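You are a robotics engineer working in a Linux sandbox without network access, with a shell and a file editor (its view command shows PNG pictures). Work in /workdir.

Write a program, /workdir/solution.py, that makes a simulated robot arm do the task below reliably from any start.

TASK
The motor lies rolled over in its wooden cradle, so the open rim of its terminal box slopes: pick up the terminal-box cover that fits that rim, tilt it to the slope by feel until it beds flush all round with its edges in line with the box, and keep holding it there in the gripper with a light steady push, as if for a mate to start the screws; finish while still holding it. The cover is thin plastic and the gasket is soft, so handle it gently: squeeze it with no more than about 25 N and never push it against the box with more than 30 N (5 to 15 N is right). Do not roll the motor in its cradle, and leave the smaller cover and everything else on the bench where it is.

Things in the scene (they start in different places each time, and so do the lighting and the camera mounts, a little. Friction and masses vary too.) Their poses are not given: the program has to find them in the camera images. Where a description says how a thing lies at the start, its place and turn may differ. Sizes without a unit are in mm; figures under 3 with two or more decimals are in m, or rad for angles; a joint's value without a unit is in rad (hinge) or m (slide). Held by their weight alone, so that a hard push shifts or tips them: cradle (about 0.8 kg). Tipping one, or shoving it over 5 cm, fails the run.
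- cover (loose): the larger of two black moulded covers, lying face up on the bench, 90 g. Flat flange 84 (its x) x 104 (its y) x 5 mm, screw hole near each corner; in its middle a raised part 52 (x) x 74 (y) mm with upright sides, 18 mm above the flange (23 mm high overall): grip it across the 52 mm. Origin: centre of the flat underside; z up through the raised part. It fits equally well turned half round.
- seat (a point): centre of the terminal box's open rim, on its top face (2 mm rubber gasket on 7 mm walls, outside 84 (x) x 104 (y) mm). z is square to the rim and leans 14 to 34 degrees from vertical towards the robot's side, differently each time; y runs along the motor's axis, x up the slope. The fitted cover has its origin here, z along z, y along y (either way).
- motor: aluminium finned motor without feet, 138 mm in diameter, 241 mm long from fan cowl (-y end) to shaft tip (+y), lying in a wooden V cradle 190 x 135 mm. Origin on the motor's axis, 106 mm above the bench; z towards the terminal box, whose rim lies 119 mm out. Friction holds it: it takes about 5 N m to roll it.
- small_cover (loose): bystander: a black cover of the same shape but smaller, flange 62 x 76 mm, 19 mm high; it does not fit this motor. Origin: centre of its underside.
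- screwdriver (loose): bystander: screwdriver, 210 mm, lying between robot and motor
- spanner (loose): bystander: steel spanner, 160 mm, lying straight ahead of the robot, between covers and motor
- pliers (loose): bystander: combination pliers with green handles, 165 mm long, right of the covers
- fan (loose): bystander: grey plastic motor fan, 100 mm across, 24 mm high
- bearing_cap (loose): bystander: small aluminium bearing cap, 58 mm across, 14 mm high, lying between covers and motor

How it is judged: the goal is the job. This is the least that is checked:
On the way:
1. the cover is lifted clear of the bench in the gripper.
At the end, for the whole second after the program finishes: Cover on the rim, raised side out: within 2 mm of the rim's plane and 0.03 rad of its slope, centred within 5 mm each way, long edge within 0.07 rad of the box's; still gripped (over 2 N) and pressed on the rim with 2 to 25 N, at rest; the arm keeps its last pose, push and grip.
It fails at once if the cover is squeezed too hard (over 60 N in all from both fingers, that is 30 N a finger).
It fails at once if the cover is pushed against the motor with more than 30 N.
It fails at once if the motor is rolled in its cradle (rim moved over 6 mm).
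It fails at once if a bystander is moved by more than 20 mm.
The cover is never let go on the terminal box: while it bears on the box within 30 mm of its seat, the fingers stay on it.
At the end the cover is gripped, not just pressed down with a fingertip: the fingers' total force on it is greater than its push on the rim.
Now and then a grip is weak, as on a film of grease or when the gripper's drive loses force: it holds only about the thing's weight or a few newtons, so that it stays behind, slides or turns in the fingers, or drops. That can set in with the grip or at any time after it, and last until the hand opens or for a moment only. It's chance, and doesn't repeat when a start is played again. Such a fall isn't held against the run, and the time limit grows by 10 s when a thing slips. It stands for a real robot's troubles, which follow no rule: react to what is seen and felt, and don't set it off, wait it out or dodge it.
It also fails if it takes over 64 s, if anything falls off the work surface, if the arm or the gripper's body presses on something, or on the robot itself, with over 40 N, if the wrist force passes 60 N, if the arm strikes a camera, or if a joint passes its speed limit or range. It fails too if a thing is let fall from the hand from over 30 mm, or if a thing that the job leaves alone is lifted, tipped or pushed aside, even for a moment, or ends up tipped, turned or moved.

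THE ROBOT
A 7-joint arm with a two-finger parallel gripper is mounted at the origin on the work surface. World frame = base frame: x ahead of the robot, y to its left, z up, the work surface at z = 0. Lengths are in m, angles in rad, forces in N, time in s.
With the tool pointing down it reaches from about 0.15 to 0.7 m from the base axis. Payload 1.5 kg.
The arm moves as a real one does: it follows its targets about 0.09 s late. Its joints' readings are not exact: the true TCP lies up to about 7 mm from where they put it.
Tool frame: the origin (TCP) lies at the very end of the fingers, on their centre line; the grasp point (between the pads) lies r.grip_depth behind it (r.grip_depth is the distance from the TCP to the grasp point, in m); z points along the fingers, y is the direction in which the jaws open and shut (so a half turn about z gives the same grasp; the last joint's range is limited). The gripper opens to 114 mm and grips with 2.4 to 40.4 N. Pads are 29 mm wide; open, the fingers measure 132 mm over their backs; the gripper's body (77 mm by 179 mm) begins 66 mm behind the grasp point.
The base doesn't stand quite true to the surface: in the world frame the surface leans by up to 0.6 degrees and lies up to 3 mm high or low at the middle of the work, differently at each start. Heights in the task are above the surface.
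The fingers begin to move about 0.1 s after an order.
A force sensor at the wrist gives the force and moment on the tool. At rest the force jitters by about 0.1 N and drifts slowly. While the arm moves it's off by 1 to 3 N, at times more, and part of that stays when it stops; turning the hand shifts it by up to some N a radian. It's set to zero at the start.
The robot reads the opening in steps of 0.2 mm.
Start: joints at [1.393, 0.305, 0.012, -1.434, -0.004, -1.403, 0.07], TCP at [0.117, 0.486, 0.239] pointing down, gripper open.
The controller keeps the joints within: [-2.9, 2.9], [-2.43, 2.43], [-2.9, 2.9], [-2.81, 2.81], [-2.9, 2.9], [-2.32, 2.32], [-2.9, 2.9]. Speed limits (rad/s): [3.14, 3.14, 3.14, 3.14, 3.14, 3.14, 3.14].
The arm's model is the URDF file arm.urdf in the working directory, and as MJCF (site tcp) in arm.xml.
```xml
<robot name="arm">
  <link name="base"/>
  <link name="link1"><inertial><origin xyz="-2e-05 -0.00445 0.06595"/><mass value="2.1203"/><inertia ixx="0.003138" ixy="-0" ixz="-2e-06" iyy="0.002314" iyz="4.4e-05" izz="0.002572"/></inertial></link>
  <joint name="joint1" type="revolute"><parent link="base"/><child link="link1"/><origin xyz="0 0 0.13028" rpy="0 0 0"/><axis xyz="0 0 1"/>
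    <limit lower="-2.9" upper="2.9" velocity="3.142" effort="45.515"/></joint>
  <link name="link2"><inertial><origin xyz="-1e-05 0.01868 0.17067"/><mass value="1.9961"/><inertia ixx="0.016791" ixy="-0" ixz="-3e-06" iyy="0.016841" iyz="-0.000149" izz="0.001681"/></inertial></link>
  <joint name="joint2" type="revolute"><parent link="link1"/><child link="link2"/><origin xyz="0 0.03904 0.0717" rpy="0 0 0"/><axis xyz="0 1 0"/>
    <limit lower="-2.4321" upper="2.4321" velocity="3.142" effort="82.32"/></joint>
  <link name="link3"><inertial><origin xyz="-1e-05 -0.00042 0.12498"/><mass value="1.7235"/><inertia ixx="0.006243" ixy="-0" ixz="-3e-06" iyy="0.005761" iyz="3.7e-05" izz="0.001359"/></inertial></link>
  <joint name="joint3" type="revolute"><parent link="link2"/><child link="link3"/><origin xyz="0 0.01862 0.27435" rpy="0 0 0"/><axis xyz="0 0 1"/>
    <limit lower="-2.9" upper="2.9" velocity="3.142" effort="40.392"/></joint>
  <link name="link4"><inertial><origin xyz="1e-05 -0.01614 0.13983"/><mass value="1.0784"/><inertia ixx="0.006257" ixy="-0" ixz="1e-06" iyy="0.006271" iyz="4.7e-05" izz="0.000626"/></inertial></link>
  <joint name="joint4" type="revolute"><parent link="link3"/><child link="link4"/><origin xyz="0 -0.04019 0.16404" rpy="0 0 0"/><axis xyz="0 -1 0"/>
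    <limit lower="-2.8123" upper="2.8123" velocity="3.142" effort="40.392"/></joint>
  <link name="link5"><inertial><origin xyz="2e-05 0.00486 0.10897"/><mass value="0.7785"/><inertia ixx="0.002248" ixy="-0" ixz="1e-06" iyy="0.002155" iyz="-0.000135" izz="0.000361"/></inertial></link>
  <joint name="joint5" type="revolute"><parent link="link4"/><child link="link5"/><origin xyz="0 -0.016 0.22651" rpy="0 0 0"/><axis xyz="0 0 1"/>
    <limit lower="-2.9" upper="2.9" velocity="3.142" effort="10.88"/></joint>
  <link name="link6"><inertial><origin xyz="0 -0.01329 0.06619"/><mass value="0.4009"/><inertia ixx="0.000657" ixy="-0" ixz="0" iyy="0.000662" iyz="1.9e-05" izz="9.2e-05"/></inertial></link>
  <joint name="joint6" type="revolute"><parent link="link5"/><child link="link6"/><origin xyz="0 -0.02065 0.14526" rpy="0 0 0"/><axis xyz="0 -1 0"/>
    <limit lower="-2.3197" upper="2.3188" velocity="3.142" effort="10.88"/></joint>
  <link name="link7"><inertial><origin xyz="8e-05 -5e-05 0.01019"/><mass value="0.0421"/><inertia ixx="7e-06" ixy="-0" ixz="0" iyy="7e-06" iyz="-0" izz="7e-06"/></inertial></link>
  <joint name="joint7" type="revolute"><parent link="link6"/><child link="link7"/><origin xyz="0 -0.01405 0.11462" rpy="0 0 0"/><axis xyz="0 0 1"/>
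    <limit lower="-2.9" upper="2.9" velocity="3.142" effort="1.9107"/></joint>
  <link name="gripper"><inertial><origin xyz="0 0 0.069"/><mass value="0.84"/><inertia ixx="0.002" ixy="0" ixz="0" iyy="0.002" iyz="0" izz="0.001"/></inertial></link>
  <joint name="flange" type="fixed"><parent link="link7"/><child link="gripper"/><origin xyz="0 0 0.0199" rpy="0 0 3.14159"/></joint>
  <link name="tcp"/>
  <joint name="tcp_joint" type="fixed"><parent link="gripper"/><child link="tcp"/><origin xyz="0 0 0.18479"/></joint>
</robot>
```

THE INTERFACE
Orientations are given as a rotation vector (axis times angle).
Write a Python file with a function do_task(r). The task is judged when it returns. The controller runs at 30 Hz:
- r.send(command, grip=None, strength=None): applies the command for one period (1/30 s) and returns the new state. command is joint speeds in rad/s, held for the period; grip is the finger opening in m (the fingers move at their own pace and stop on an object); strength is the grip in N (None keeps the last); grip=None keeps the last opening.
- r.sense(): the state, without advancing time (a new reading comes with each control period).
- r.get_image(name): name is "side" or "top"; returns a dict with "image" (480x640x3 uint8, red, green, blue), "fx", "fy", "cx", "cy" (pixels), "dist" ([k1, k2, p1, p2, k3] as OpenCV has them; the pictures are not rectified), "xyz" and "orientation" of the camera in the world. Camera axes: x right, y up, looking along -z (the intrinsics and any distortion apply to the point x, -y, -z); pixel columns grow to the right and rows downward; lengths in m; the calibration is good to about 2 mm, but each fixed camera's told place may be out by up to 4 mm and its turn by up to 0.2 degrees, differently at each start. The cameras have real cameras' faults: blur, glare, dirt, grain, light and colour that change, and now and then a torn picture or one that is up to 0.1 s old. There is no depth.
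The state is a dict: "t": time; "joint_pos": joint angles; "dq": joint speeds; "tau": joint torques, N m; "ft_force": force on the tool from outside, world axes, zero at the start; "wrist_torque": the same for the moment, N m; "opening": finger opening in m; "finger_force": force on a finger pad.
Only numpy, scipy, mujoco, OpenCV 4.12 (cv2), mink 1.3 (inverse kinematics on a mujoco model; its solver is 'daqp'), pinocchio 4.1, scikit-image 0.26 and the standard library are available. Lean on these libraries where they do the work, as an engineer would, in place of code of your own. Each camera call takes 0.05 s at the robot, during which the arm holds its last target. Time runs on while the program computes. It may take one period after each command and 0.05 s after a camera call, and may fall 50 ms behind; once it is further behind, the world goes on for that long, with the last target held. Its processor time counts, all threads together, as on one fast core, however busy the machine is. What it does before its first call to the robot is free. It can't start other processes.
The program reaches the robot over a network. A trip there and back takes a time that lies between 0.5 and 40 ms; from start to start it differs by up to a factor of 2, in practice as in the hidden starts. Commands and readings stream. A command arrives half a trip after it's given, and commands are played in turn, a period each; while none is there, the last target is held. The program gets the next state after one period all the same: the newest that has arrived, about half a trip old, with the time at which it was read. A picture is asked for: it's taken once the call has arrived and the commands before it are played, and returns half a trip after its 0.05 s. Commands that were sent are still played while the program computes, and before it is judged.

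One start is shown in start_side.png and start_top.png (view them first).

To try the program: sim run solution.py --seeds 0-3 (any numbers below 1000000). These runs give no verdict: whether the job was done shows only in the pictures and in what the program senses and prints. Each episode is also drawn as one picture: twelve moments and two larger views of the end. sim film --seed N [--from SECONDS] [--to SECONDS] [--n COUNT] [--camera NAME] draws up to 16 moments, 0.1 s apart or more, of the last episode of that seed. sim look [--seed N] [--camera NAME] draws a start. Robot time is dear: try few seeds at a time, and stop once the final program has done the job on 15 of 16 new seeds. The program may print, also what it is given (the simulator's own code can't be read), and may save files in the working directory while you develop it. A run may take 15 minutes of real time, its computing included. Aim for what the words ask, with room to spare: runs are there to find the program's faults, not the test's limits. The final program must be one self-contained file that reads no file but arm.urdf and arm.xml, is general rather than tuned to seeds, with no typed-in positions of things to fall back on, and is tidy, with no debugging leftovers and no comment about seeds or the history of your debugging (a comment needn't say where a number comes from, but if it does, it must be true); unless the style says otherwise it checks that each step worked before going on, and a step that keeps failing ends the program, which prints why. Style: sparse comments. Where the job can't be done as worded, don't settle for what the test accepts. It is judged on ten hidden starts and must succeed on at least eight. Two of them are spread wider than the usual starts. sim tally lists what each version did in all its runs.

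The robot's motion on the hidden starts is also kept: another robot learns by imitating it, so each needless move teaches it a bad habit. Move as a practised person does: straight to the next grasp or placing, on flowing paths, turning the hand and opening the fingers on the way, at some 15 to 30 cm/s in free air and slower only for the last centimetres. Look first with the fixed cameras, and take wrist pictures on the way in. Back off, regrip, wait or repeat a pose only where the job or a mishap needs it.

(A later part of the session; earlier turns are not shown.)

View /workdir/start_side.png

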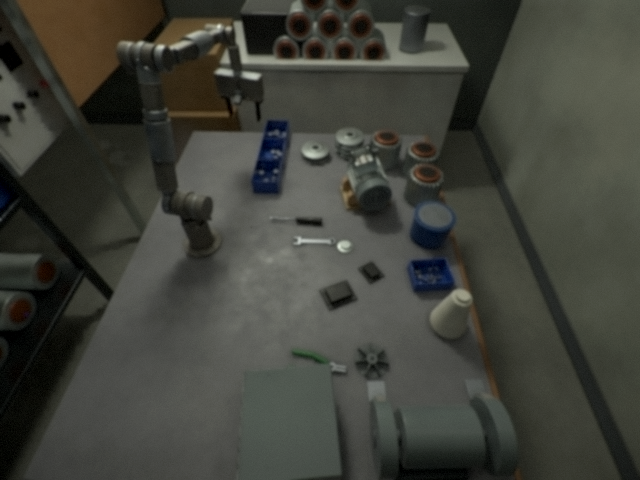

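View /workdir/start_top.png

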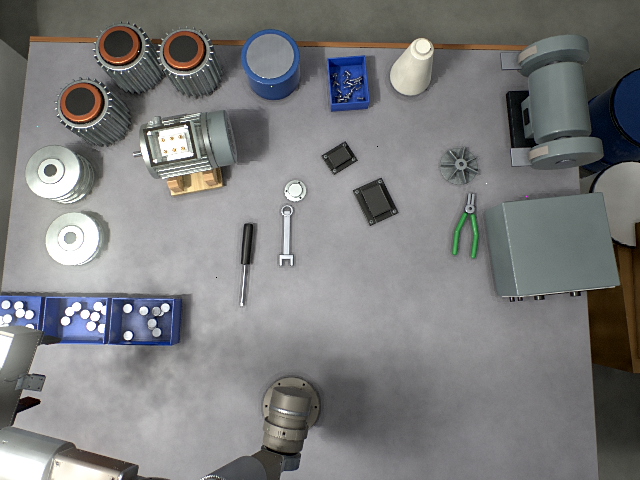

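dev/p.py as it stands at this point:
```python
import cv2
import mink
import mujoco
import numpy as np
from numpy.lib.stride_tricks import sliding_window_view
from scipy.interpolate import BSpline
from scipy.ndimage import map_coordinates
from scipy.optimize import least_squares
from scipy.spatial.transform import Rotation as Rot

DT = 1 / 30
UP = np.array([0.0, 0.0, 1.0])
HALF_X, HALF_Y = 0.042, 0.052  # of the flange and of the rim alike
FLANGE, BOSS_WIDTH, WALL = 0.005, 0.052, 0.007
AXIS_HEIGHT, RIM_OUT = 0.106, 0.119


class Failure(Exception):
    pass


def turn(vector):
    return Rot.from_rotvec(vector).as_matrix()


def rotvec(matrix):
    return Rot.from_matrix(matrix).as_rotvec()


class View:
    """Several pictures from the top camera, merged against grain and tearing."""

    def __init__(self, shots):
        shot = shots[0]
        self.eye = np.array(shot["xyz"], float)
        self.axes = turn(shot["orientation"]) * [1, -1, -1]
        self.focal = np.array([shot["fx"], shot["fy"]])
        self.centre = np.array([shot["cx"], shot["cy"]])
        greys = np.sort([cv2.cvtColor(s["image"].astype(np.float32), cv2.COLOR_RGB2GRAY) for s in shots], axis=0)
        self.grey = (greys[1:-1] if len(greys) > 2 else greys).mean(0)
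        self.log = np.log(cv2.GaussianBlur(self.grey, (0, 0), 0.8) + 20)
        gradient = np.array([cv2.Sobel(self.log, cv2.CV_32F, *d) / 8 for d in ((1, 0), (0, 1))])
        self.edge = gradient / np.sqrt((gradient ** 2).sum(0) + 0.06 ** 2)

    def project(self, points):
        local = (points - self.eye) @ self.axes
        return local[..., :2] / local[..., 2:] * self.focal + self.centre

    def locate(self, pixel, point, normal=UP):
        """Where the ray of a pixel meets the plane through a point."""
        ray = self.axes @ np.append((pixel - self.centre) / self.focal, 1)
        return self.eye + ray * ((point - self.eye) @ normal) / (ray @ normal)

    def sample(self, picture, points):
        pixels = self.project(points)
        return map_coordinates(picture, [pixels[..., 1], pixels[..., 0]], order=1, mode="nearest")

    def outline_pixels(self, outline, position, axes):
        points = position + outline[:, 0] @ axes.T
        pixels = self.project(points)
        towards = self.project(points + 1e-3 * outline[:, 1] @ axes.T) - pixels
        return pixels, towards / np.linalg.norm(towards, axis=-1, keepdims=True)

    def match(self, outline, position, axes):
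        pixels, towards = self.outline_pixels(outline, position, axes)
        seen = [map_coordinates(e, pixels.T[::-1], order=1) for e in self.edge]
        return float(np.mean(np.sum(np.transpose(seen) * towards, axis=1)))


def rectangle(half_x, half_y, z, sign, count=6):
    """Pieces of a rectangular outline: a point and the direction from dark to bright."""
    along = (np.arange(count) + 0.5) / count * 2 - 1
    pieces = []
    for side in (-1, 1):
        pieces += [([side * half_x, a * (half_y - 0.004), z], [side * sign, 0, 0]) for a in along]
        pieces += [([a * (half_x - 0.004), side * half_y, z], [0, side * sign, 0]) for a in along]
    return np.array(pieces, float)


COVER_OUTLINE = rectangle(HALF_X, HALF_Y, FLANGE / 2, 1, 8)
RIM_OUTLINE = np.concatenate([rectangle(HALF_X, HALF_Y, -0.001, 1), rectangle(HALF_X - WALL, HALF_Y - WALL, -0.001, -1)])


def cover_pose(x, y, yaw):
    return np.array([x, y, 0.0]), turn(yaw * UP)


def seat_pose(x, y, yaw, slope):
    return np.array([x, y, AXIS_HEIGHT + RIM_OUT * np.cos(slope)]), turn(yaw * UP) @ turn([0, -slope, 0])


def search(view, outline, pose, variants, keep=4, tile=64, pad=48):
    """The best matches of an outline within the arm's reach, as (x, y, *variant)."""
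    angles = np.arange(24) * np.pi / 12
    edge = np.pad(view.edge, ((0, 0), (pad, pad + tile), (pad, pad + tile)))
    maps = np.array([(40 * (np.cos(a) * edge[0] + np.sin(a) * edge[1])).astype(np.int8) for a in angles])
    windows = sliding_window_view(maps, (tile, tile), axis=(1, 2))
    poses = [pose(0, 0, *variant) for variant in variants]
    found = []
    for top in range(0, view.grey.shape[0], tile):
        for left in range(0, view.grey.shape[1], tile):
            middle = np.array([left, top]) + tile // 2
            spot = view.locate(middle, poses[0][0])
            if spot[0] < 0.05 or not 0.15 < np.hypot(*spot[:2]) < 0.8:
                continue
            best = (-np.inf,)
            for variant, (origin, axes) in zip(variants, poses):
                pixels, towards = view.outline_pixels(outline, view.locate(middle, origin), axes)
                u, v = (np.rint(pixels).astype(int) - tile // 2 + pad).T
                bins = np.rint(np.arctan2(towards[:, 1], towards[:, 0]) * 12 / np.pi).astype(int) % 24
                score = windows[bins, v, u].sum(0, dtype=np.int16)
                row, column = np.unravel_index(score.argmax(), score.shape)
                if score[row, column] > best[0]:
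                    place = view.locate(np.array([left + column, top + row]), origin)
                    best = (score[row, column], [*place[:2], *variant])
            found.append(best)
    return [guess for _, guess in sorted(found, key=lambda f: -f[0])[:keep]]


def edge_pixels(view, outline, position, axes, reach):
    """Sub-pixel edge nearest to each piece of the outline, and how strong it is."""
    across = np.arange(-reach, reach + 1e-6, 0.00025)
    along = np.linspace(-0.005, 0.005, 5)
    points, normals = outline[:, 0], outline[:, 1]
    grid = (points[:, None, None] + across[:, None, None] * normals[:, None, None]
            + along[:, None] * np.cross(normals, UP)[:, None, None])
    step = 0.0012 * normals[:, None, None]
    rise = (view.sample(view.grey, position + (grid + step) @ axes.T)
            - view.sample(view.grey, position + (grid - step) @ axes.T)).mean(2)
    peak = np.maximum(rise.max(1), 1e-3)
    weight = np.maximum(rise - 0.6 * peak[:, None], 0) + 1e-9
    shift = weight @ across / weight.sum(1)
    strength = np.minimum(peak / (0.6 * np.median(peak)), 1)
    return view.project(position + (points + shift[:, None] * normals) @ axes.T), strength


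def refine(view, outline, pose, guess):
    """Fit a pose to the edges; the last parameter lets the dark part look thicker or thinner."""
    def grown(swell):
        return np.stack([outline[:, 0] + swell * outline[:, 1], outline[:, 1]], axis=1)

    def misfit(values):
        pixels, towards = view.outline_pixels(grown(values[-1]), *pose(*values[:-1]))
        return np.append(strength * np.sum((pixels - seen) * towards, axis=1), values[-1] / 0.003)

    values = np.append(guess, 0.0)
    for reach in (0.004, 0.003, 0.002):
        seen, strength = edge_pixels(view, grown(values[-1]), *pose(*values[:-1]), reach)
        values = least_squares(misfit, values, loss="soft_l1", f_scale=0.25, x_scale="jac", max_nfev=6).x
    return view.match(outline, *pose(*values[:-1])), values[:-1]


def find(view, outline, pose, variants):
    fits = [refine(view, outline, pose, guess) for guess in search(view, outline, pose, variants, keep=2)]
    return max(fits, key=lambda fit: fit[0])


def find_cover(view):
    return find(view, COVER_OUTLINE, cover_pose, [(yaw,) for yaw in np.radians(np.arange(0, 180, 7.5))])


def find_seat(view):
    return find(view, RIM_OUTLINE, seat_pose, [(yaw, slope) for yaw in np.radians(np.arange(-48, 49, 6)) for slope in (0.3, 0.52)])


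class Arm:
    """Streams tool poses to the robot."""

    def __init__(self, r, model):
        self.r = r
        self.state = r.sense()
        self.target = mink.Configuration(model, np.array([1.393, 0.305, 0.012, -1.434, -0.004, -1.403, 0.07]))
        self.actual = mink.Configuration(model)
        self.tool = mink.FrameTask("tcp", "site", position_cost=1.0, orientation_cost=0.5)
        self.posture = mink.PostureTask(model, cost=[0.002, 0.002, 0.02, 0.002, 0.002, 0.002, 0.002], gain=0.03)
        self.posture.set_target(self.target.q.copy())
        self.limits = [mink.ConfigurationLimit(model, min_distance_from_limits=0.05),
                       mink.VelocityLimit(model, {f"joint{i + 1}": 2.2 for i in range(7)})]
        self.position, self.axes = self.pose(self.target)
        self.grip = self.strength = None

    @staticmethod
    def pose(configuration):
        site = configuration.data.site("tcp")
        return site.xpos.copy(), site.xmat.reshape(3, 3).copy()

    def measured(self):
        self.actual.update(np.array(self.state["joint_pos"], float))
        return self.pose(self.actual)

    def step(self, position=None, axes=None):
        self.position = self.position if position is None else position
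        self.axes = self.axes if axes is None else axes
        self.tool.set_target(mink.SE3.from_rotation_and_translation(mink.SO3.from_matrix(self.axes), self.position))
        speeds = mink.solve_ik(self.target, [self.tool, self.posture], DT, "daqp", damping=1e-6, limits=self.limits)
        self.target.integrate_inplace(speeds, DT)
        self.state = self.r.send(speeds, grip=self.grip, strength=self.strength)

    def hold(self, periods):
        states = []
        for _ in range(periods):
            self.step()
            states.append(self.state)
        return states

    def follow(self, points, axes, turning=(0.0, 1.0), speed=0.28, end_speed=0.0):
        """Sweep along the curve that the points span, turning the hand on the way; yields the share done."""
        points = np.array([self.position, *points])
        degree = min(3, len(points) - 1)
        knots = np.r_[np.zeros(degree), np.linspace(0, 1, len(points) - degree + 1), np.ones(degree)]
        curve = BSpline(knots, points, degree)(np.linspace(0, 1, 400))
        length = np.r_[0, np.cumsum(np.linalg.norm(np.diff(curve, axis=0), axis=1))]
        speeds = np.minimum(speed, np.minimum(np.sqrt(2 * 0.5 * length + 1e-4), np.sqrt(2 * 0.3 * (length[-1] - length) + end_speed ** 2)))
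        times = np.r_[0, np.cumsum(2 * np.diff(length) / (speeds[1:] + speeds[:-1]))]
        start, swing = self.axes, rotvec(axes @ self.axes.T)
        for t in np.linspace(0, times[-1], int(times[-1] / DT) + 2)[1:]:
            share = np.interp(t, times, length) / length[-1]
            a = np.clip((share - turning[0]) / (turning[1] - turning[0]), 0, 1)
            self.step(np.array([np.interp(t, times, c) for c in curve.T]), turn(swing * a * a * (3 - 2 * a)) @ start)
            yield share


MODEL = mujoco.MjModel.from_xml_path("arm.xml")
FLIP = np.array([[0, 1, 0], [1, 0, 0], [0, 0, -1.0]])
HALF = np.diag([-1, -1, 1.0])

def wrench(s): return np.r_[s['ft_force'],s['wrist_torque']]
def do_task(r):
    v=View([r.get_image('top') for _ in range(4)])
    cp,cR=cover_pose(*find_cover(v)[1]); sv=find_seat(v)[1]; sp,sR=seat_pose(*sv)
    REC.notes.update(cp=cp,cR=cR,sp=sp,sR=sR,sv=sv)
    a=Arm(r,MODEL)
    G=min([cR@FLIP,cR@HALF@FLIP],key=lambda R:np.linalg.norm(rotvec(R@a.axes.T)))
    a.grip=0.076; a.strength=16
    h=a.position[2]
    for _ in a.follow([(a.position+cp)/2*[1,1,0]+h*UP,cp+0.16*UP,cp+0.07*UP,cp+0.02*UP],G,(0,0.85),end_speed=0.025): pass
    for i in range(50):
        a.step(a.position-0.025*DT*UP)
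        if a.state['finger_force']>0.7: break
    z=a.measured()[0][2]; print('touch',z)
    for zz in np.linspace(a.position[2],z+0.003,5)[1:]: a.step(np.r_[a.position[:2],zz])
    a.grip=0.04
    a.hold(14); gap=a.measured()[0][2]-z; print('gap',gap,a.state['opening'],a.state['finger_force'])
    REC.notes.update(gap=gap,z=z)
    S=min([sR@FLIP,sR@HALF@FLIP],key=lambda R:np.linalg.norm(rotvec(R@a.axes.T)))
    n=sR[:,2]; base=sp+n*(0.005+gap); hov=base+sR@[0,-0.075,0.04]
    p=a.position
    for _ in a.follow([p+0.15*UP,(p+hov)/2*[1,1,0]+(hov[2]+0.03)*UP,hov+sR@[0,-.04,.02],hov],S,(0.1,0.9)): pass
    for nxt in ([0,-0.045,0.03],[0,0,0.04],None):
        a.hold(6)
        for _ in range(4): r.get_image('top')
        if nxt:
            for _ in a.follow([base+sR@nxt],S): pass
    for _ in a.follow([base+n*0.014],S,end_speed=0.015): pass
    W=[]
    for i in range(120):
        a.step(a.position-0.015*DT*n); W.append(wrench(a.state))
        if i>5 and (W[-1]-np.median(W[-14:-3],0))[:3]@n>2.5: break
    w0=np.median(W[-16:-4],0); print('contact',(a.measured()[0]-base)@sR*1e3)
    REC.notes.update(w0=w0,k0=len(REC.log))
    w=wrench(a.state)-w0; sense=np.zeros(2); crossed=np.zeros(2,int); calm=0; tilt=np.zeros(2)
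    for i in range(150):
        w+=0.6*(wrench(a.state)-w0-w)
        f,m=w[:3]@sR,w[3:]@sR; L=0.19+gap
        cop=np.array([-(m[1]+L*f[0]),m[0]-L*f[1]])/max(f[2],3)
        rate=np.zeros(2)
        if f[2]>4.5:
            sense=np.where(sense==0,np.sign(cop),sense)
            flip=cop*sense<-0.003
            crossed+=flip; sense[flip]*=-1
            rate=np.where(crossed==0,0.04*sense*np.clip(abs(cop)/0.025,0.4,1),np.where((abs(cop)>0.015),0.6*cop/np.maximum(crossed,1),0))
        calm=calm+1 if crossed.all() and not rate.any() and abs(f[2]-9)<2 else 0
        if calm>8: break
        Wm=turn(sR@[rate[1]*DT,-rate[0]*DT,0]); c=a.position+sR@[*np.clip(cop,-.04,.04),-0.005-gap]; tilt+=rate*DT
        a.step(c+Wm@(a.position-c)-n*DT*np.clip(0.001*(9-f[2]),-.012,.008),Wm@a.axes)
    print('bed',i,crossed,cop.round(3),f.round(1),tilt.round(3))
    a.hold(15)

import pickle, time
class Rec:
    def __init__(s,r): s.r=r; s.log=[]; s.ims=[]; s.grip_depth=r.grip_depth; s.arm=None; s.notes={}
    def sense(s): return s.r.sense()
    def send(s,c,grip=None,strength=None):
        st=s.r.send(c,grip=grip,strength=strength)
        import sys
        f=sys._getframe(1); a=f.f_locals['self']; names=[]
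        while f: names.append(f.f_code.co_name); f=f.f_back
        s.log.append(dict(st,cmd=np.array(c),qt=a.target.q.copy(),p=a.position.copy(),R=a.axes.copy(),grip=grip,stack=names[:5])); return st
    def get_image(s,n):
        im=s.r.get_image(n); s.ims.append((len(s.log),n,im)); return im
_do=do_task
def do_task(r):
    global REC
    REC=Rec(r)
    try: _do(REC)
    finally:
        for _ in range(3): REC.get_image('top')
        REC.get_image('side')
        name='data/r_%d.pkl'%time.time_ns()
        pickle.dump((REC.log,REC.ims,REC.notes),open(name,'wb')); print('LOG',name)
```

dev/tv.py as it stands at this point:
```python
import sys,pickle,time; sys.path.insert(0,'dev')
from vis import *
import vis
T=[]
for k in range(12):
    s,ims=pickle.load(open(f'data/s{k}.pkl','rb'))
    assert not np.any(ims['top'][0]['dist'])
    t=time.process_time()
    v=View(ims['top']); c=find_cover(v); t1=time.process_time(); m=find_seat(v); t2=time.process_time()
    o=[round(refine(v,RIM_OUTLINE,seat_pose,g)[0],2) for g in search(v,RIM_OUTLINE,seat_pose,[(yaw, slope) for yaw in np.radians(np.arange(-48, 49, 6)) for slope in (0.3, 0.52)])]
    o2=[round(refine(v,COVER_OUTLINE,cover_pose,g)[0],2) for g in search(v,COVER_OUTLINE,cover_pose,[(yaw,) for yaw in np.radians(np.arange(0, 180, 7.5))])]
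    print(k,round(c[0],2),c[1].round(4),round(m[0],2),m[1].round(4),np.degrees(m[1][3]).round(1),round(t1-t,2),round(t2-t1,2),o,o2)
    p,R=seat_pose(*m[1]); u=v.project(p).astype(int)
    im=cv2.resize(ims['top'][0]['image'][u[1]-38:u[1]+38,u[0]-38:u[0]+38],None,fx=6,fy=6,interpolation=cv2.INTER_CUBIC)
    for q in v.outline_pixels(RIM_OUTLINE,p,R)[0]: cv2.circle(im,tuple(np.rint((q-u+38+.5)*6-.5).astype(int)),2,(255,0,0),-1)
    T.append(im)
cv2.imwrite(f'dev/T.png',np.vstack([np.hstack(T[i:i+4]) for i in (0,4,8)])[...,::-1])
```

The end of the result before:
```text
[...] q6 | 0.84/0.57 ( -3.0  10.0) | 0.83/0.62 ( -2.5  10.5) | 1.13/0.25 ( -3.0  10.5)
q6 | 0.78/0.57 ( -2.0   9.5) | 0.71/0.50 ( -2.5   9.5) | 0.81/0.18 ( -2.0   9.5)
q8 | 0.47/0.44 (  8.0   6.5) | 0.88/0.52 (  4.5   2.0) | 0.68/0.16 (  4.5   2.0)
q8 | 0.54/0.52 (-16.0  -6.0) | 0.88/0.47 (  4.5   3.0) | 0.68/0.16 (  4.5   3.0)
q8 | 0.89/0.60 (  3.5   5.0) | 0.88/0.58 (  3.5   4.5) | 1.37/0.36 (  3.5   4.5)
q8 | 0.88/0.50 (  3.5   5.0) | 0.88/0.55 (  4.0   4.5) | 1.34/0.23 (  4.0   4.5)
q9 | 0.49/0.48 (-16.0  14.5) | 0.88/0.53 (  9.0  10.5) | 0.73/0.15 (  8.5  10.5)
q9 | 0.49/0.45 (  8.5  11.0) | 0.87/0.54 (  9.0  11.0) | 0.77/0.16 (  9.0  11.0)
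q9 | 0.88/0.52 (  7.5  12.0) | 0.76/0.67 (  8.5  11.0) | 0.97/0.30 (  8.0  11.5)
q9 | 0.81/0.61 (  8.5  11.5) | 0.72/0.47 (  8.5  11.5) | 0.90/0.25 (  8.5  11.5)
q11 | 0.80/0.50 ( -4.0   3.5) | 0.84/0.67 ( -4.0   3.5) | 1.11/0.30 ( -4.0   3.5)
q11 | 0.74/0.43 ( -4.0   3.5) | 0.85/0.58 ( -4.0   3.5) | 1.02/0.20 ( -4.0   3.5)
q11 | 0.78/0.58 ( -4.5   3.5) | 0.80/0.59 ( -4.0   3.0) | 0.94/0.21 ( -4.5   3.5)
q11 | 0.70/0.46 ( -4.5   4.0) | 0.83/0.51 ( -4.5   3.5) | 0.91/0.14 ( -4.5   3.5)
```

```bash
cd /workdir; cat > solution.py <<'E'
"""Pick up the terminal-box cover, bed it on the motor's sloping rim by feel and hold it there."""
import cv2
import mink
import mujoco
import numpy as np
from numpy.lib.stride_tricks import sliding_window_view
from scipy.interpolate import BSpline
from scipy.ndimage import map_coordinates
from scipy.optimize import least_squares
from scipy.spatial.transform import Rotation

MODEL = mujoco.MjModel.from_xml_path("arm.xml")
START_JOINTS = np.array([1.393, 0.305, 0.012, -1.434, -0.004, -1.403, 0.07])
SENSOR_TO_TCP = 0.185
DT = 1 / 30
UP = np.array([0.0, 0.0, 1.0])

HALF_X, HALF_Y = 0.042, 0.052  # of the flange and of the rim alike
FLANGE, BOSS_WIDTH, WALL = 0.005, 0.052, 0.007
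SCREW_HOLE = np.array([0.0335, 0.0435, FLANGE])
AXIS_HEIGHT, RIM_OUT = 0.106, 0.119

OPEN, SHUT = 0.078, 0.04  # open, the fingertips still land on the flange
SQUEEZE, WEAK_SQUEEZE, PUSH = 15.0, 10.0, 9.0
TIP_GAP = 0.0025  # fingertips left on the flange would pry against it
COVER_DEPTH = FLANGE + TIP_GAP
HOVER = 0.03
OFF_CENTRE = 0.0025


class Failure(Exception):
    """The job can't go on."""


class Mishap(Exception):
    """The cover has to be gripped anew."""

    def __init__(self, reason, in_hand, look):
        super().__init__(reason)
        self.in_hand, self.look = in_hand, look


def turn(vector):
    return Rotation.from_rotvec(vector).as_matrix()


def rotvec(matrix):
    return Rotation.from_matrix(matrix).as_rotvec()


def ease(share):
    share = np.clip(share, 0, 1)
    return share * share * (3 - 2 * share)


def bearing(position):
    return np.arctan2(position[1], position[0])


# Vision

class View:
    """Several pictures from the top camera, merged against grain and tearing."""

    def __init__(self, r, count):
        shots = [r.get_image("top") for _ in range(count)]
        shot = shots[0]
        self.eye = np.array(shot["xyz"], float)
        self.axes = turn(shot["orientation"]) * [1, -1, -1]
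        self.focal = np.array([shot["fx"], shot["fy"]])
        self.centre = np.array([shot["cx"], shot["cy"]])
        greys = [cv2.cvtColor(s["image"].astype(np.float32), cv2.COLOR_RGB2GRAY) for s in shots]
        self.grey = (np.sum(greys, 0) - np.max(greys, 0) - np.min(greys, 0)) / (count - 2)
        if np.any(shot["dist"]):
            matrix = np.vstack([np.c_[np.diag(self.focal), self.centre], UP])
            self.grey = cv2.undistort(self.grey, matrix, np.array(shot["dist"], float))
        log = np.log(cv2.GaussianBlur(self.grey, (0, 0), 0.8) + 20)
        gradient = np.array([cv2.Sobel(log, cv2.CV_32F, *d) / 8 for d in ((1, 0), (0, 1))])
        self.edge = gradient / np.sqrt((gradient ** 2).sum(0) + 0.06 ** 2)

    def project(self, points):
        local = (points - self.eye) @ self.axes
        return local[..., :2] / local[..., 2:] * self.focal + self.centre

    def locate(self, pixel, height):
        ray = self.axes @ np.append((pixel - self.centre) / self.focal, 1)
        return self.eye + ray * (height - self.eye[2]) / ray[2]

    def sample(self, points):
        pixels = self.project(points)
        return map_coordinates(self.grey, [pixels[..., 1], pixels[..., 0]], order=1, mode="nearest")

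    def draw(self, outline, position, axes):
        points = position + outline[:, 0] @ axes.T
        pixels = self.project(points)
        towards = self.project(points + 1e-3 * outline[:, 1] @ axes.T) - pixels
        return pixels, towards / np.linalg.norm(towards, axis=-1, keepdims=True)

    def match(self, outline, position, axes):
        pixels, towards = self.draw(outline, position, axes)
        seen = [map_coordinates(part, pixels.T[::-1], order=1) for part in self.edge]
        return np.mean(np.sum(np.transpose(seen) * towards, axis=1))


def rectangle(half_x, half_y, z, sign, count):
    """Pieces of an outline, each a point and the direction from dark to bright."""
    along = (np.arange(count) + 0.5) / count * 2 - 1
    pieces = []
    for side in (-1, 1):
        pieces += [([side * half_x, a * (half_y - 0.004), z], [side * sign, 0, 0]) for a in along]
        pieces += [([a * (half_x - 0.004), side * half_y, z], [0, side * sign, 0]) for a in along]
    return np.array(pieces, float)


COVER_OUTLINE = rectangle(HALF_X, HALF_Y, FLANGE / 2, 1, 8)
GASKET_OUTLINE = np.concatenate([rectangle(HALF_X, HALF_Y, -0.001, 1, 6),
                                 rectangle(HALF_X - WALL, HALF_Y - WALL, -0.001, -1, 6)])


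def cover_pose(x, y, yaw):
    return np.array([x, y, 0.0]), turn(yaw * UP)


def seat_pose(x, y, yaw, slope):
    return np.array([x, y, AXIS_HEIGHT + RIM_OUT * np.cos(slope)]), turn(yaw * UP) @ turn([0, -slope, 0])


def search(view, outline, pose, variants, keep=3, tile=64, pad=48):
    """The best rough matches of an outline within the arm's reach, as (x, y, *variant)."""
    edge = np.pad(view.edge, ((0, 0), (pad, pad + tile), (pad, pad + tile)))
    maps = [(40 * (np.cos(a) * edge[0] + np.sin(a) * edge[1])).astype(np.int8)
            for a in np.arange(24, dtype=np.float32) * np.pi / 12]
    windows = sliding_window_view(np.array(maps), (tile, tile), axis=(1, 2))
    poses = [pose(0, 0, *variant) for variant in variants]
    found = []
    for top in range(0, view.grey.shape[0], tile):
        for left in range(0, view.grey.shape[1], tile):
            middle = np.array([left, top]) + tile // 2
            spot = view.locate(middle, poses[0][0][2])
            if spot[0] < 0.05 or not 0.15 < np.hypot(*spot[:2]) < 0.9:
                continue
            best = (-np.inf, None)
            for variant, (origin, axes) in zip(variants, poses):
                pixels, towards = view.draw(outline, view.locate(middle, origin[2]), axes)
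                u, v = (np.rint(pixels).astype(int) - tile // 2 + pad).T
                bins = np.rint(np.arctan2(towards[:, 1], towards[:, 0]) * 12 / np.pi).astype(int) % 24
                score = windows[bins, v, u].sum(0, dtype=np.int16)
                row, column = np.unravel_index(score.argmax(), score.shape)
                if score[row, column] > best[0]:
                    place = view.locate(np.array([left + column, top + row]), origin[2])
                    best = (score[row, column], [*place[:2], *variant])
            found.append(best)
    return [guess for _, guess in sorted(found, key=lambda f: -f[0])[:keep]]


def edge_pixels(view, outline, position, axes, reach):
    """The sub-pixel edge near each piece of an outline, and a weight for it."""
    across = np.arange(-reach, reach + 1e-6, 0.00025)
    along = np.linspace(-0.005, 0.005, 5)
    points, normals = outline[:, 0, None, None], outline[:, 1, None, None]
    grid = points + across[:, None, None] * normals + along[:, None] * np.cross(normals, UP)
    outer, inner = (view.sample(position + (grid + step * normals) @ axes.T) for step in (0.0012, -0.0012))
    rise = (outer - inner).mean(2)
    peak = np.maximum(rise.max(1), 1e-3)
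    crest = np.maximum(rise - 0.6 * peak[:, None], 0) + 1e-9
    edges = outline[:, 0] + (crest @ across / crest.sum(1))[:, None] * outline[:, 1]
    return view.project(position + edges @ axes.T), np.minimum(peak / (0.6 * np.median(peak)), 1)


def refine(view, outline, pose, guess):
    """Fit a pose to the edges; one more parameter lets exposure thicken or thin the dark part."""
    def grown(swell):
        return np.stack([outline[:, 0] + swell * outline[:, 1], outline[:, 1]], axis=1)

    def misfit(values):
        pixels, towards = view.draw(grown(values[-1]), *pose(*values[:-1]))
        return np.append(weight * np.sum((pixels - seen) * towards, axis=1), values[-1] / 0.003)

    fit = np.append(guess, 0.0)
    for reach in (0.004, 0.003, 0.002):
        seen, weight = edge_pixels(view, grown(fit[-1]), *pose(*fit[:-1]), reach)
        fit = least_squares(misfit, fit, loss="soft_l1", f_scale=0.25, x_scale="jac", max_nfev=6).x
    return pose(*fit[:-1])


def square_grid(half, pitch=0.0005):
    steps = np.arange(-round(half / pitch), round(half / pitch) + 1) * pitch
    return np.stack(np.meshgrid(steps, steps, [0.0], indexing="ij"), -1)[:, :, 0]


def ring_match(view, position, axes, corner, reach):
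    """Correlation with the bright ring round a screw hole, for each shift in square_grid(reach)."""
    radius = np.linalg.norm(square_grid(0.007), axis=-1)
    disc = radius < 0.0072
    ring = np.exp(-0.5 * ((radius - 0.003) / 0.0014) ** 2)
    ring = (ring - ring[disc].mean()) * disc
    patch = view.sample(position + (square_grid(reach + 0.007) + SCREW_HOLE * [*corner, 1]) @ axes.T)
    patch -= patch.mean()
    product, total, squares = (cv2.matchTemplate(a, b.astype(np.float32), cv2.TM_CCORR)
                               for a, b in ((patch, ring), (patch, disc), (patch ** 2, disc)))
    spread = np.sqrt(np.maximum(squares - total ** 2 / disc.sum(), 0) + 2.0 * disc.sum())
    return np.maximum(product / spread / np.linalg.norm(ring), 0)


def find_cover(view):
    """The large cover's pose, face up on the bench, or None."""
    fits = []
    for guess in search(view, COVER_OUTLINE, cover_pose, [(yaw,) for yaw in np.radians(np.arange(0, 180, 7.5))]):
        pose = refine(view, COVER_OUTLINE, cover_pose, guess)
        rings = [ring_match(view, *pose, (a, b), 0.002).max() for a in (-1, 1) for b in (-1, 1)]
        fits.append(((view.match(COVER_OUTLINE, *pose) + np.median(rings)) / 2, pose))
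    score, pose = max(fits, key=lambda fit: fit[0])
    return pose if score > 0.68 else None


def find_seat(view):
    """The rim's pose from its dark gasket, or None."""
    variants = [(yaw, slope) for yaw in np.radians(np.arange(-48, 49, 6)) for slope in (0.3, 0.52)]
    fits = [refine(view, GASKET_OUTLINE, seat_pose, guess) for guess in search(view, GASKET_OUTLINE, seat_pose, variants)]
    pose = max(fits, key=lambda fit: view.match(GASKET_OUTLINE, *fit))
    return pose if view.match(GASKET_OUTLINE, *pose) > 0.6 else None


def find_held_cover(view, position, axes, reach):
    """The held cover's origin, or None. Only its end nearer the camera shows, at times only one hole of it."""
    end = np.sign((view.eye - position) @ axes[:, 1])
    score = sum(ring_match(view, position, axes, (side, end), reach) ** 4 for side in (-1, 1))
    shifts = square_grid(reach)
    distance = np.linalg.norm(shifts - shifts.reshape(-1, 3)[score.argmax()], axis=-1)
    if score.max() < max(0.25, 1.4 * score[distance > 0.004].max()):
        return None
    crest = np.maximum(score - 0.5 * score.max(), 0) * (distance < 0.003)
    return position + axes @ np.tensordot(crest, shifts, 2) / crest.sum()


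# Motion

def sweep(points, start_axes, end_axes, speed=0.28, end_speed=0.0):
    """Tool poses, one a period, along the curve that the points span; the hand turns on the way."""
    degree = min(3, len(points) - 1)
    knots = np.r_[np.zeros(degree), np.linspace(0, 1, len(points) - degree + 1), np.ones(degree)]
    curve = BSpline(knots, np.array(points), degree)(ease(np.linspace(0, 1, 300)))
    length = np.r_[0, np.cumsum(np.linalg.norm(np.diff(curve, axis=0), axis=1))]
    speeds = np.minimum(speed, np.sqrt(np.minimum(length + 1e-5, 0.6 * (length[-1] - length) + end_speed ** 2)))
    times = np.r_[0, np.cumsum(2 * np.diff(length) / (speeds[1:] + speeds[:-1]))]
    # The turn is split into the base's swing and the rest, so the wrist goes the short way.
    swing = (bearing(points[-1]) - bearing(points[0])) * UP
    rest = rotvec(turn(-swing) @ end_axes @ start_axes.T)
    shares = np.linspace(0, 1, int(max(times[-1], 1.2 * np.linalg.norm(rest)) / DT) + 2)[1:]
    positions = np.transpose([np.interp(shares * times[-1], times, part) for part in curve.T])
    turned = ease((shares - 0.12) / 0.74)[:, None]
    return positions, turn(turned * swing) @ turn(turned * rest) @ start_axes


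def grips(position, axes):
    """Both ways to hold a cover across its width, and the same with the base's swing taken out."""
    ways = [axes @ [[0, side, 0], [side, 0, 0], [0, 0, -1]] for side in (1, -1)]
    return [(way, turn(-bearing(position) * UP) @ way) for way in ways]


def angle(a, b):
    return np.linalg.norm(rotvec(a @ b.T))


HAND_POINTS = np.array([(x * a, y * b, z) for x, y, z in ((HALF_Y, 0.05, 0.01), (0.04, 0.09, -0.075))
                        for a in (-1, 0, 1) for b in (-1, -0.5, 0, 0.5, 1)])


def motor_clearance(positions, axes, seat, seat_axes):
    """Distance of hand and cover from the terminal box and the motor's body, for each tool pose."""
    points = (positions[:, None] + HAND_POINTS @ axes.transpose(0, 2, 1) - seat) @ seat_axes
    x, y, z = np.moveaxis(points, -1, 0)
    box = np.linalg.norm(np.maximum([abs(x) - HALF_X, abs(y) - HALF_Y, z], 0), axis=0)
    body = np.linalg.norm(np.maximum([np.hypot(x, z + RIM_OUT) - 0.075, abs(y + 0.025) - 0.125], 0), axis=0)
    return np.minimum(box, body).min(1)


class Arm:
    """Streams tool poses to the robot."""

    def __init__(self, r):
        self.r = r
        self.state = r.sense()
        # At rest the joints read a little off the controller's targets.
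        joints = np.array(self.state["joint_pos"], float)
        joints = np.where(abs(joints - START_JOINTS) < 0.02, START_JOINTS, joints)
        self.target = mink.Configuration(MODEL, joints)
        self.actual = mink.Configuration(MODEL)
        self.tool = mink.FrameTask("tcp", "site", position_cost=1.0, orientation_cost=0.5)
        self.posture = mink.PostureTask(MODEL, cost=[0.002, 0.002, 0.02, 0.002, 0.002, 0.002, 0.002], gain=0.03)
        self.posture.set_target(joints)
        self.limits = [mink.ConfigurationLimit(MODEL, min_distance_from_limits=0.05),
                       mink.VelocityLimit(MODEL, {f"joint{i + 1}": 2.2 for i in range(7)})]
        self.position, self.axes = self.pose(self.target)
        self.speeds = np.zeros(7)
        self.grip, self.strength = None, SQUEEZE

    @staticmethod
    def pose(configuration):
        site = configuration.data.site("tcp")
        return site.xpos.copy(), site.xmat.reshape(3, 3).copy()

    def measured(self):
        self.actual.update(np.array(self.state["joint_pos"], float))
        return self.pose(self.actual)[0]

    def wrench(self):
        return np.r_[self.state["ft_force"], self.state["wrist_torque"]]

    def send(self, speeds):
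        self.speeds = speeds
        self.target.integrate_inplace(speeds, DT)
        self.state = self.r.send(speeds, grip=self.grip, strength=self.strength)

    def step(self, position, axes=None):
        self.position, self.axes = position, self.axes if axes is None else axes
        self.tool.set_target(mink.SE3.from_rotation_and_translation(mink.SO3.from_matrix(self.axes), position))
        self.send(mink.solve_ik(self.target, [self.tool, self.posture], DT, "daqp", damping=1e-6, limits=self.limits))

    def hold(self, periods):
        for _ in range(periods):
            self.send(np.zeros(7))

    def brake(self):
        speeds = self.speeds
        for share in np.linspace(1, 0, 2 + int(10 * abs(speeds).max()))[1:]:
            self.send(share * speeds)
        self.position, self.axes = self.pose(self.target)


# The job

class Job:
    def __init__(self, r):
        self.r = r
        self.cover = self.seat = None
        for count in (4, 6, 8):
            view = View(r, count)
            self.cover = self.cover or find_cover(view)
            self.seat = self.seat or find_seat(view)
            if self.cover and self.seat:
                break
        else:
            raise Failure("can't see the " + ("terminal box's rim" if self.cover else "large cover"))
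        self.seat, self.seat_axes = self.seat
        self.normal = self.seat_axes[:, 2]
        # Coming in along the camera's line of sight, an error in height can't put the cover off centre.
        self.sight = (view.eye - self.seat) / ((view.eye - self.seat) @ self.normal)
        self.arm = Arm(r)
        self.home = self.arm.position, self.arm.axes
        self.home_wrist = turn(-bearing(self.arm.position) * UP) @ self.arm.axes
        self.seat_grip, self.seat_wrist = min(grips(self.seat, self.seat_axes), key=lambda g: angle(g[1], self.home_wrist))
        self.pick_pose = self.tare = None
        self.weak_periods = 0

    def run(self):
        lead_in = [self.reach]
        for _ in range(5):
            try:
                for step in lead_in + [self.grasp, self.carry, self.fit]:
                    step()
                return
            except Mishap as mishap:
                print(f"{mishap}; gripping anew")
                self.arm.brake()
                lead_in = [self.set_down] * mishap.in_hand + [self.look_again, self.reach] * mishap.look
        raise Failure("the cover keeps slipping or can't be gripped")

    def check_held(self):
        if self.arm.state["opening"] < BOSS_WIDTH - 0.005:
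            raise Mishap("the cover slipped out", in_hand=False, look=True)

    def check_grip(self):
        self.check_held()
        self.weak_periods = self.weak_periods + 1 if self.arm.state["finger_force"] < WEAK_SQUEEZE else 0
        if self.weak_periods > 4:
            raise Mishap("the grip went weak", in_hand=True, look=False)

    def travel(self, goal, axes, entry=UP, end_speed=0.0, check=None):
        """Move in the lowest arch that clears the motor, arriving against the direction entry."""
        arm, start = self.arm, self.arm.position
        low = start[2] < 0.06 or np.linalg.norm(start - self.seat) < 0.08
        for height in np.arange(0.04, 0.45, 0.02):
            leave = [start - 0.04 * arm.axes[:, 2]] if low else [start]
            arrive = [goal + entry * max(0.08, 0.7 * (height - goal[2])), goal + 0.04 * entry, goal]
            leave.append(leave[0] + UP * max(0.0, 0.8 * (height - leave[0][2])))
            middle = (leave[-1] + arrive[0]) / 2
            middle[2] = max(middle[2], height)
            points = [start, *leave, middle, *arrive] if low else [start, middle, *arrive]
            positions, turns = sweep(points, arm.axes, axes, end_speed=end_speed)
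            clearance = motor_clearance(positions, turns, self.seat, self.seat_axes)
            wanted = np.min([0.8 * clearance[i] + 0.15 * np.linalg.norm(positions - positions[i], axis=1) for i in (0, -1)], 0)
            if np.all(clearance >= np.minimum(wanted, 0.045)) and np.linalg.norm(middle[:2] - goal[:2]) < 4 * height + 0.02:
                return self.follow(positions, turns, check)
        raise Failure("no free way past the motor")

    def follow(self, positions, turns, check=None):
        arm, before = self.arm, self.arm.wrench()[:3]
        for position, axes in zip(positions, turns):
            arm.step(position, axes)
            force = arm.wrench()[:3]
            if np.linalg.norm(force) > 22 and np.linalg.norm(force - before) > 15:
                arm.hold(1)
                raise Failure("the hand ran into something")
            if check:
                check()

    def nudge(self, *offsets, check=None):
        arm = self.arm
        self.follow(*sweep([arm.position + offset for offset in (0, *offsets)], arm.axes, arm.axes), check)

    def reach(self):
        position = self.cover[0]
        axes, _ = min(grips(*self.cover), key=lambda g: angle(g[1], self.home_wrist) ** 2 + angle(g[1], self.seat_wrist) ** 2)
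        if motor_clearance(position[None], axes[None], self.seat, self.seat_axes)[0] < 0.005:
            raise Failure("the cover lies too close to the motor to be gripped")
        self.arm.grip = OPEN
        self.travel(position + 0.02 * UP, axes, end_speed=0.025)

    def touch_down(self, check=None):
        """Lower the hand until fingertips or cover touch; returns the change in the wrench."""
        arm, wrenches = self.arm, [self.arm.wrench()]
        while arm.position[2] > -0.016:
            arm.step(arm.position - 0.025 * DT * UP)
            change = arm.wrench() - np.median(wrenches[-10:], axis=0)
            wrenches.append(arm.wrench())
            if check:
                check()
            if change[2] > 3.5 or (arm.grip == OPEN and arm.state["finger_force"] > 0.7):
                return change
        raise Failure("nothing to touch where the bench should be")

    def grasp(self):
        arm = self.arm
        change = self.touch_down()
        if arm.measured()[2] > FLANGE + 0.01:
            # A finger stands on the raised part; its moment tells which.
            jaw = arm.axes[:, 1]
            shift = 0.009 * jaw * np.sign(np.cross(jaw, UP) @ change[3:])
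            self.nudge(0.012 * UP, 0.012 * UP + shift, 0.008 * UP + shift)
            self.touch_down()
        flange = arm.measured()[2]
        # Joint friction swallows a small rise, so lead with the target until the hand really moves.
        for _ in range(12):
            arm.step(np.r_[arm.position[:2], min(arm.position[2] + 0.002, flange + 0.009)])
            if arm.measured()[2] > flange + 0.0003:
                break
        arm.grip = SHUT
        for _ in range(30):
            opening = arm.state["opening"]
            arm.step(np.r_[arm.position[:2], max(arm.position[2] - 0.0015, flange + TIP_GAP)])
            stopped = abs(arm.state["opening"] - opening) < 0.0003 and opening < OPEN - 0.008
            if stopped and arm.state["finger_force"] > WEAK_SQUEEZE:
                break
        self.pick_pose = arm.position, arm.axes
        self.weak_periods = 0
        if abs(arm.state["opening"] - BOSS_WIDTH) > 0.003:
            self.release()
            raise Mishap("the fingers missed the raised part", in_hand=False, look=True)
        if arm.state["finger_force"] < WEAK_SQUEEZE:
            self.release()
            raise Mishap("the grip is weak", in_hand=False, look=False)

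    def release(self):
        self.arm.grip = OPEN
        self.arm.hold(12)

    def set_down(self):
        arm = self.arm
        position, axes = self.pick_pose
        above = position + 0.016 * UP
        if np.linalg.norm((arm.position - above)[:2]) > 0.04:
            self.travel(above, axes, end_speed=0.025, check=self.check_held)
        elif arm.position[2] > above[2]:
            points = [arm.position, np.r_[above[:2], (arm.position[2] + above[2]) / 2], above]
            self.follow(*sweep(points, arm.axes, axes, end_speed=0.025), self.check_held)
        self.touch_down(self.check_held)
        arm.grip = OPEN
        self.nudge(0.008 * UP)
        arm.hold(6)

    def look_again(self):
        arm = self.arm
        arm.grip = OPEN
        aside = min(bearing(arm.position) + 0.75, bearing(self.home[0]))
        for angle_out in (aside, bearing(self.home[0])):
            swing = turn(angle_out * UP)
            goal = swing @ [0.36, 0, self.home[0][2]]
            if np.linalg.norm(goal - arm.position) > 0.05:
                self.travel(goal, swing @ self.home_wrist, entry=(arm.position - goal) * [1, 1, 0])
            arm.hold(5)
            self.cover = find_cover(View(self.r, 4))
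            if self.cover:
                return
        raise Failure("the cover is no longer face up in sight on the bench")

    def carry(self):
        goal = self.seat + HOVER * self.sight + COVER_DEPTH * self.normal
        self.travel(goal, self.seat_grip, entry=self.sight, check=self.check_grip)
        self.arm.hold(5)

    def see_cover(self, expected, reach):
        for count in (3, 6):
            origin = find_held_cover(View(self.r, count), expected, self.seat_axes, reach)
            if origin is not None:
                return origin
        return None

    def fit(self):
        arm = self.arm
        origin = self.see_cover(arm.measured() - COVER_DEPTH * self.normal, 0.022)
        if origin is None:
            raise Mishap("the cover isn't where it should be in the hand", in_hand=True, look=True)
        goal = self.seat + arm.measured() - origin
        slow_from = 0.011
        for _ in range(4):
            self.lower_onto_rim(goal, slow_from)
            self.bed()
            if arm.state["finger_force"] < WEAK_SQUEEZE:
                self.renew_grip()
                self.bed()
            origin = self.see_cover(self.seat, 0.012)
            if origin is None:
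                raise Failure("the cover is held on the rim, but its centring can't be seen")
            error = (origin - self.seat) @ self.seat_axes
            if abs(error).max() < OFF_CENTRE:
                print(f"Cover bedded and held; seen {1e3 * error[0]:.1f}, {1e3 * error[1]:.1f} mm off centre")
                return
            goal = arm.measured() + self.seat - origin
            slow_from = 0.008
            self.nudge(0.008 * self.normal, 0.008 * self.normal + self.seat - origin, check=self.check_held)
        raise Failure("the cover won't stay centred on the rim")

    def lower_onto_rim(self, goal, slow_from):
        arm = self.arm
        height = (arm.position - goal) @ self.normal
        aside = arm.position - goal - height * self.sight
        wrenches, speed = [arm.wrench()] * 6, 0.0
        while height > -0.02:
            speed = min(speed + 0.3 * DT, np.sqrt(0.012 ** 2 + 0.2 * max(height - slow_from, 0)))
            height -= speed * DT
            arm.step(goal + height * self.sight + aside * (1 - ease((len(wrenches) - 5) / 13)))
            self.check_held()
            wrenches.append(arm.wrench())
            self.tare = np.median(wrenches[-18:-5], axis=0)
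            if (np.min([(w - self.tare)[:3] @ self.normal for w in wrenches[-2:]]) > 2.0
                    or (wrenches[-1] - wrenches[0])[:3] @ self.normal > 7):
                return
        raise Failure("the cover didn't meet the rim")

    def feel(self, wrench):
        """The push on the rim, and where on the cover it bears, from the tool's centre line."""
        force, moment = (wrench - self.tare).reshape(2, 3) @ self.seat_axes
        lever = SENSOR_TO_TCP + COVER_DEPTH
        return force[2], np.array([-moment[1] - lever * force[0], moment[0] - lever * force[1]]) / max(force[2], 3)

    def press(self, push, tilt=(0.0, 0.0), pivot=(0.0, 0.0)):
        """One period of keeping up the push while tilting about a point of the cover's underside."""
        arm = self.arm
        spin = turn(self.seat_axes @ [tilt[1], -tilt[0], 0])
        centre = arm.position + self.seat_axes @ [*pivot, -COVER_DEPTH]
        sink = np.clip(0.0009 * (PUSH - push), -0.015, 0.005) * DT
        arm.step(centre + spin @ (arm.position - centre) - sink * self.normal, spin @ arm.axes)

    def bed(self):
        """Tilt about the edge that bears until the load has crossed the middle, both ways, and rests there."""
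        arm = self.arm
        wrench, speed = arm.wrench(), np.full(2, 0.03)
        side, crossings, calm = np.zeros(2), np.zeros(2), 0
        for _ in range(300):
            self.check_held()
            wrench += 0.6 * (arm.wrench() - wrench)
            push, spot = self.feel(wrench)
            rate = np.zeros(2)
            if push > PUSH / 2:
                side = np.where(side == 0, np.sign(spot), side)
                crossed = spot * side < -0.003
                crossings += crossed
                side[crossed] *= -1
                speed[crossed] = 0.012 / crossings[crossed]
                speed = np.minimum(speed + (abs(spot) > 0.022) * 0.03 * DT / (1 + crossings), 0.1)
                rate = side * speed * np.clip(abs(spot) / 0.025, 0.5, 1) * ((crossings == 0) | (abs(spot) > 0.016))
            calm = calm + 1 if crossings.all() and abs(spot).max() < 0.022 and abs(push - PUSH) < 2 else 0
            if calm > 8:
                arm.hold(1)
                return
            if angle(arm.axes, self.seat_grip) > 0.35 or (arm.position - self.seat) @ self.normal < -0.025:
                break
            self.press(push, rate * DT, np.clip(spot, -0.04, 0.04))
        arm.hold(1)
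        raise Failure("the cover won't bed flush on the rim")

    def renew_grip(self):
        """Open and shut the jaws while the fingertips pin the flange to the rim."""
        arm = self.arm
        print("the grip went weak on the rim; renewing it")
        arm.strength, pinned = 2.4, 0
        for _ in range(90):
            push, _ = self.feel(arm.wrench())
            pinned = pinned + 1 if push > PUSH - 2 else 0
            if pinned > 12:
                break
            self.press(push)
        else:
            raise Failure("the grip is weak and the fingertips can't pin the cover")
        for arm.grip, arm.strength in ((0.066, SQUEEZE), (SHUT, SQUEEZE)):
            for _ in range(14):
                self.press(self.feel(arm.wrench())[0])
        if arm.state["finger_force"] < WEAK_SQUEEZE:
            raise Mishap("the grip stays weak", in_hand=True, look=False)


def do_task(r):
    try:
        Job(r).run()
    except Failure as reason:
        print(f"Stopped: {reason}")
E
cat > dev/tv.py <<'E'
import sys,pickle,time; sys.path.insert(0,'.')
from solution import *
import solution as S
class R:
    def __init__(s,l): s.l=list(l)
    def get_image(s,n): return s.l.pop(0)
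if __name__=='__main__':
  for k in range(12):
    s,ims=pickle.load(open(f'data/s{k}.pkl','rb'))
    t=time.process_time(); v=View(R(ims['top']),4); c=find_cover(v); m=find_seat(v); t=time.process_time()-t
    o=[]
    for g in search(v, COVER_OUTLINE, cover_pose, [(yaw,) for yaw in np.radians(np.arange(0, 180, 7.5))]):
        p=refine(v,COVER_OUTLINE,cover_pose,g); o.append(round(float(v.match(COVER_OUTLINE,*p)+np.median([ring_match(v, *p, (a, b), 0.002).max() for a in (-1, 1) for b in (-1, 1)]))/2,2))
    print(k,c[0].round(3),m[0].round(3),o,round(t,2))
E
OMP_NUM_THREADS=1 python dev/tv.py
cat > dev/tp.py <<'E'
# kinematic dry run of the travel moves over wide random layouts
import sys,time; sys.path.insert(0,'.')
from solution import *
import solution as S
class Fake:
    def __init__(s): s.q=START_JOINTS.copy(); s.Q=[]
    def sense(s): return dict(joint_pos=s.q.copy(),ft_force=np.zeros(3),wrist_torque=np.zeros(3),opening=.052,finger_force=15)
    def send(s,v,grip=None,strength=None): s.q=s.q+v*DT; s.Q.append(np.r_[s.q,v]); return s.sense()
class V:
    def __init__(s,*a): s.eye=np.array([.27,-.07,1.29])
S.View=V; rng=np.random.default_rng(0); rows=[]; PP=[]
for i in range(150):
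    c=cover_pose(rng.uniform(.37,.7),rng.uniform(-.35,-.09),rng.uniform(0,np.pi)); m=seat_pose(rng.uniform(.38,.64),rng.uniform(.15,.33),rng.uniform(-.5,.5),rng.uniform(.22,.64))
    S.find_cover=lambda v:c; S.find_seat=lambda v:m
    f=Fake(); j=Job(f); out=[]; orig=j.follow; paths=[]
    def follow(P,T,check=None):
        e=0
        for p,R in zip(P,T): j.arm.step(p,R); a,b=j.arm.pose(j.arm.target); e=max(e,np.linalg.norm(a-p),.2*angle(b,R))
        cl=motor_clearance(P,T,*m); out.extend([len(P)*DT,P[:,2].max(),cl.min(),e]); paths.append(P)
    j.follow=follow
    try:
        j.reach(); j.arm.step(j.arm.position-[0,0,.012]); j.pick_pose=j.arm.position,j.arm.axes; j.carry(); Q=np.array(f.Q)
        j.travel(j.pick_pose[0]+.016*UP,j.pick_pose[1])
        rows.append(out+[abs(Q[:,6]).max(),abs(Q[:,7:]).max(),Q[:,5].max(),abs(Q[:,2]).max()]); PP.append(paths)
    except Failure as e: print(i,e,c[0].round(2),m[0].round(2),len(paths))
np.set_printoptions(suppress=True,linewidth=200,precision=3)
print(np.percentile(rows,[0,10,50,90,100],axis=0))
im=np.full((900,1500,3),255,np.uint8)
for ps in PP[:25]:
    for P,col in zip(ps[:2],((255,0,0),(0,0,255))):
        cv2.polylines(im,[np.c_[800-P[:,1]*1500,890-P[:,2]*1500].astype(np.int32)],False,col,1,cv2.LINE_AA)
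cv2.imwrite('dev/P.png',im[300:])
E
OMP_NUM_THREADS=1 python dev/tp.py
```

View /workdir/dev/P.png

```text
0 [ 0.461 -0.2    0.   ] [0.567 0.171 0.209] [0.88, 0.44, 0.32] 0.34
1 [ 0.62  -0.244  0.   ] [0.581 0.296 0.219] [0.91, 0.47, 0.38] 0.31
2 [ 0.684 -0.211  0.   ] [0.519 0.275 0.205] [0.92, 0.44, 0.39] 0.32
3 [ 0.41  -0.125  0.   ] [0.464 0.239 0.207] [0.91, 0.38, 0.47] 0.32
4 [ 0.508 -0.13   0.   ] [0.555 0.193 0.211] [0.9, 0.42, 0.45] 0.32
5 [ 0.51  -0.253  0.   ] [0.513 0.197 0.221] [0.93, 0.39, 0.43] 0.31
6 [ 0.626 -0.303  0.   ] [0.429 0.214 0.205] [0.88, 0.36, 0.41] 0.32
7 [ 0.588 -0.157  0.   ] [0.454 0.261 0.218] [0.88, 0.45, 0.41] 0.32
8 [ 0.519 -0.122  0.   ] [0.487 0.241 0.207] [0.88, 0.42, 0.4] 0.32
9 [ 0.619 -0.196  0.   ] [0.461 0.285 0.211] [0.91, 0.49, 0.41] 0.31
10 [ 0.512 -0.173  0.   ] [0.557 0.181 0.216] [0.9, 0.29, 0.41] 0.31
11 [ 0.497 -0.333  0.   ] [0.612 0.285 0.219] [0.9, 0.38, 0.3] 0.31
47 no free way past the motor [ 0.48 -0.1   0.  ] [0.51 0.15 0.2 ] 0
[[ 3.3    0.238  0.045  0.     2.5    0.286  0.027  0.     2.367  0.265  0.028  0.     0.309  0.696 -1.211  0.012]
 [ 3.567  0.238  0.047  0.     2.7    0.296  0.027  0.     2.667  0.273  0.028  0.     0.659  0.738 -1.104  0.012]
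 [ 3.967  0.238  0.056  0.     3.     0.306  0.027  0.     3.     0.287  0.028  0.     1.223  0.871 -0.904  0.012]
 [ 4.373  0.282  0.158  0.     3.367  0.314  0.028  0.     3.407  0.299  0.028  0.     1.729  1.134 -0.74   0.012]
 [ 4.767  0.372  0.308  0.     3.733  0.319  0.028  0.     3.9    0.315  0.028  0.     2.375  1.789 -0.557  0.013]]
```

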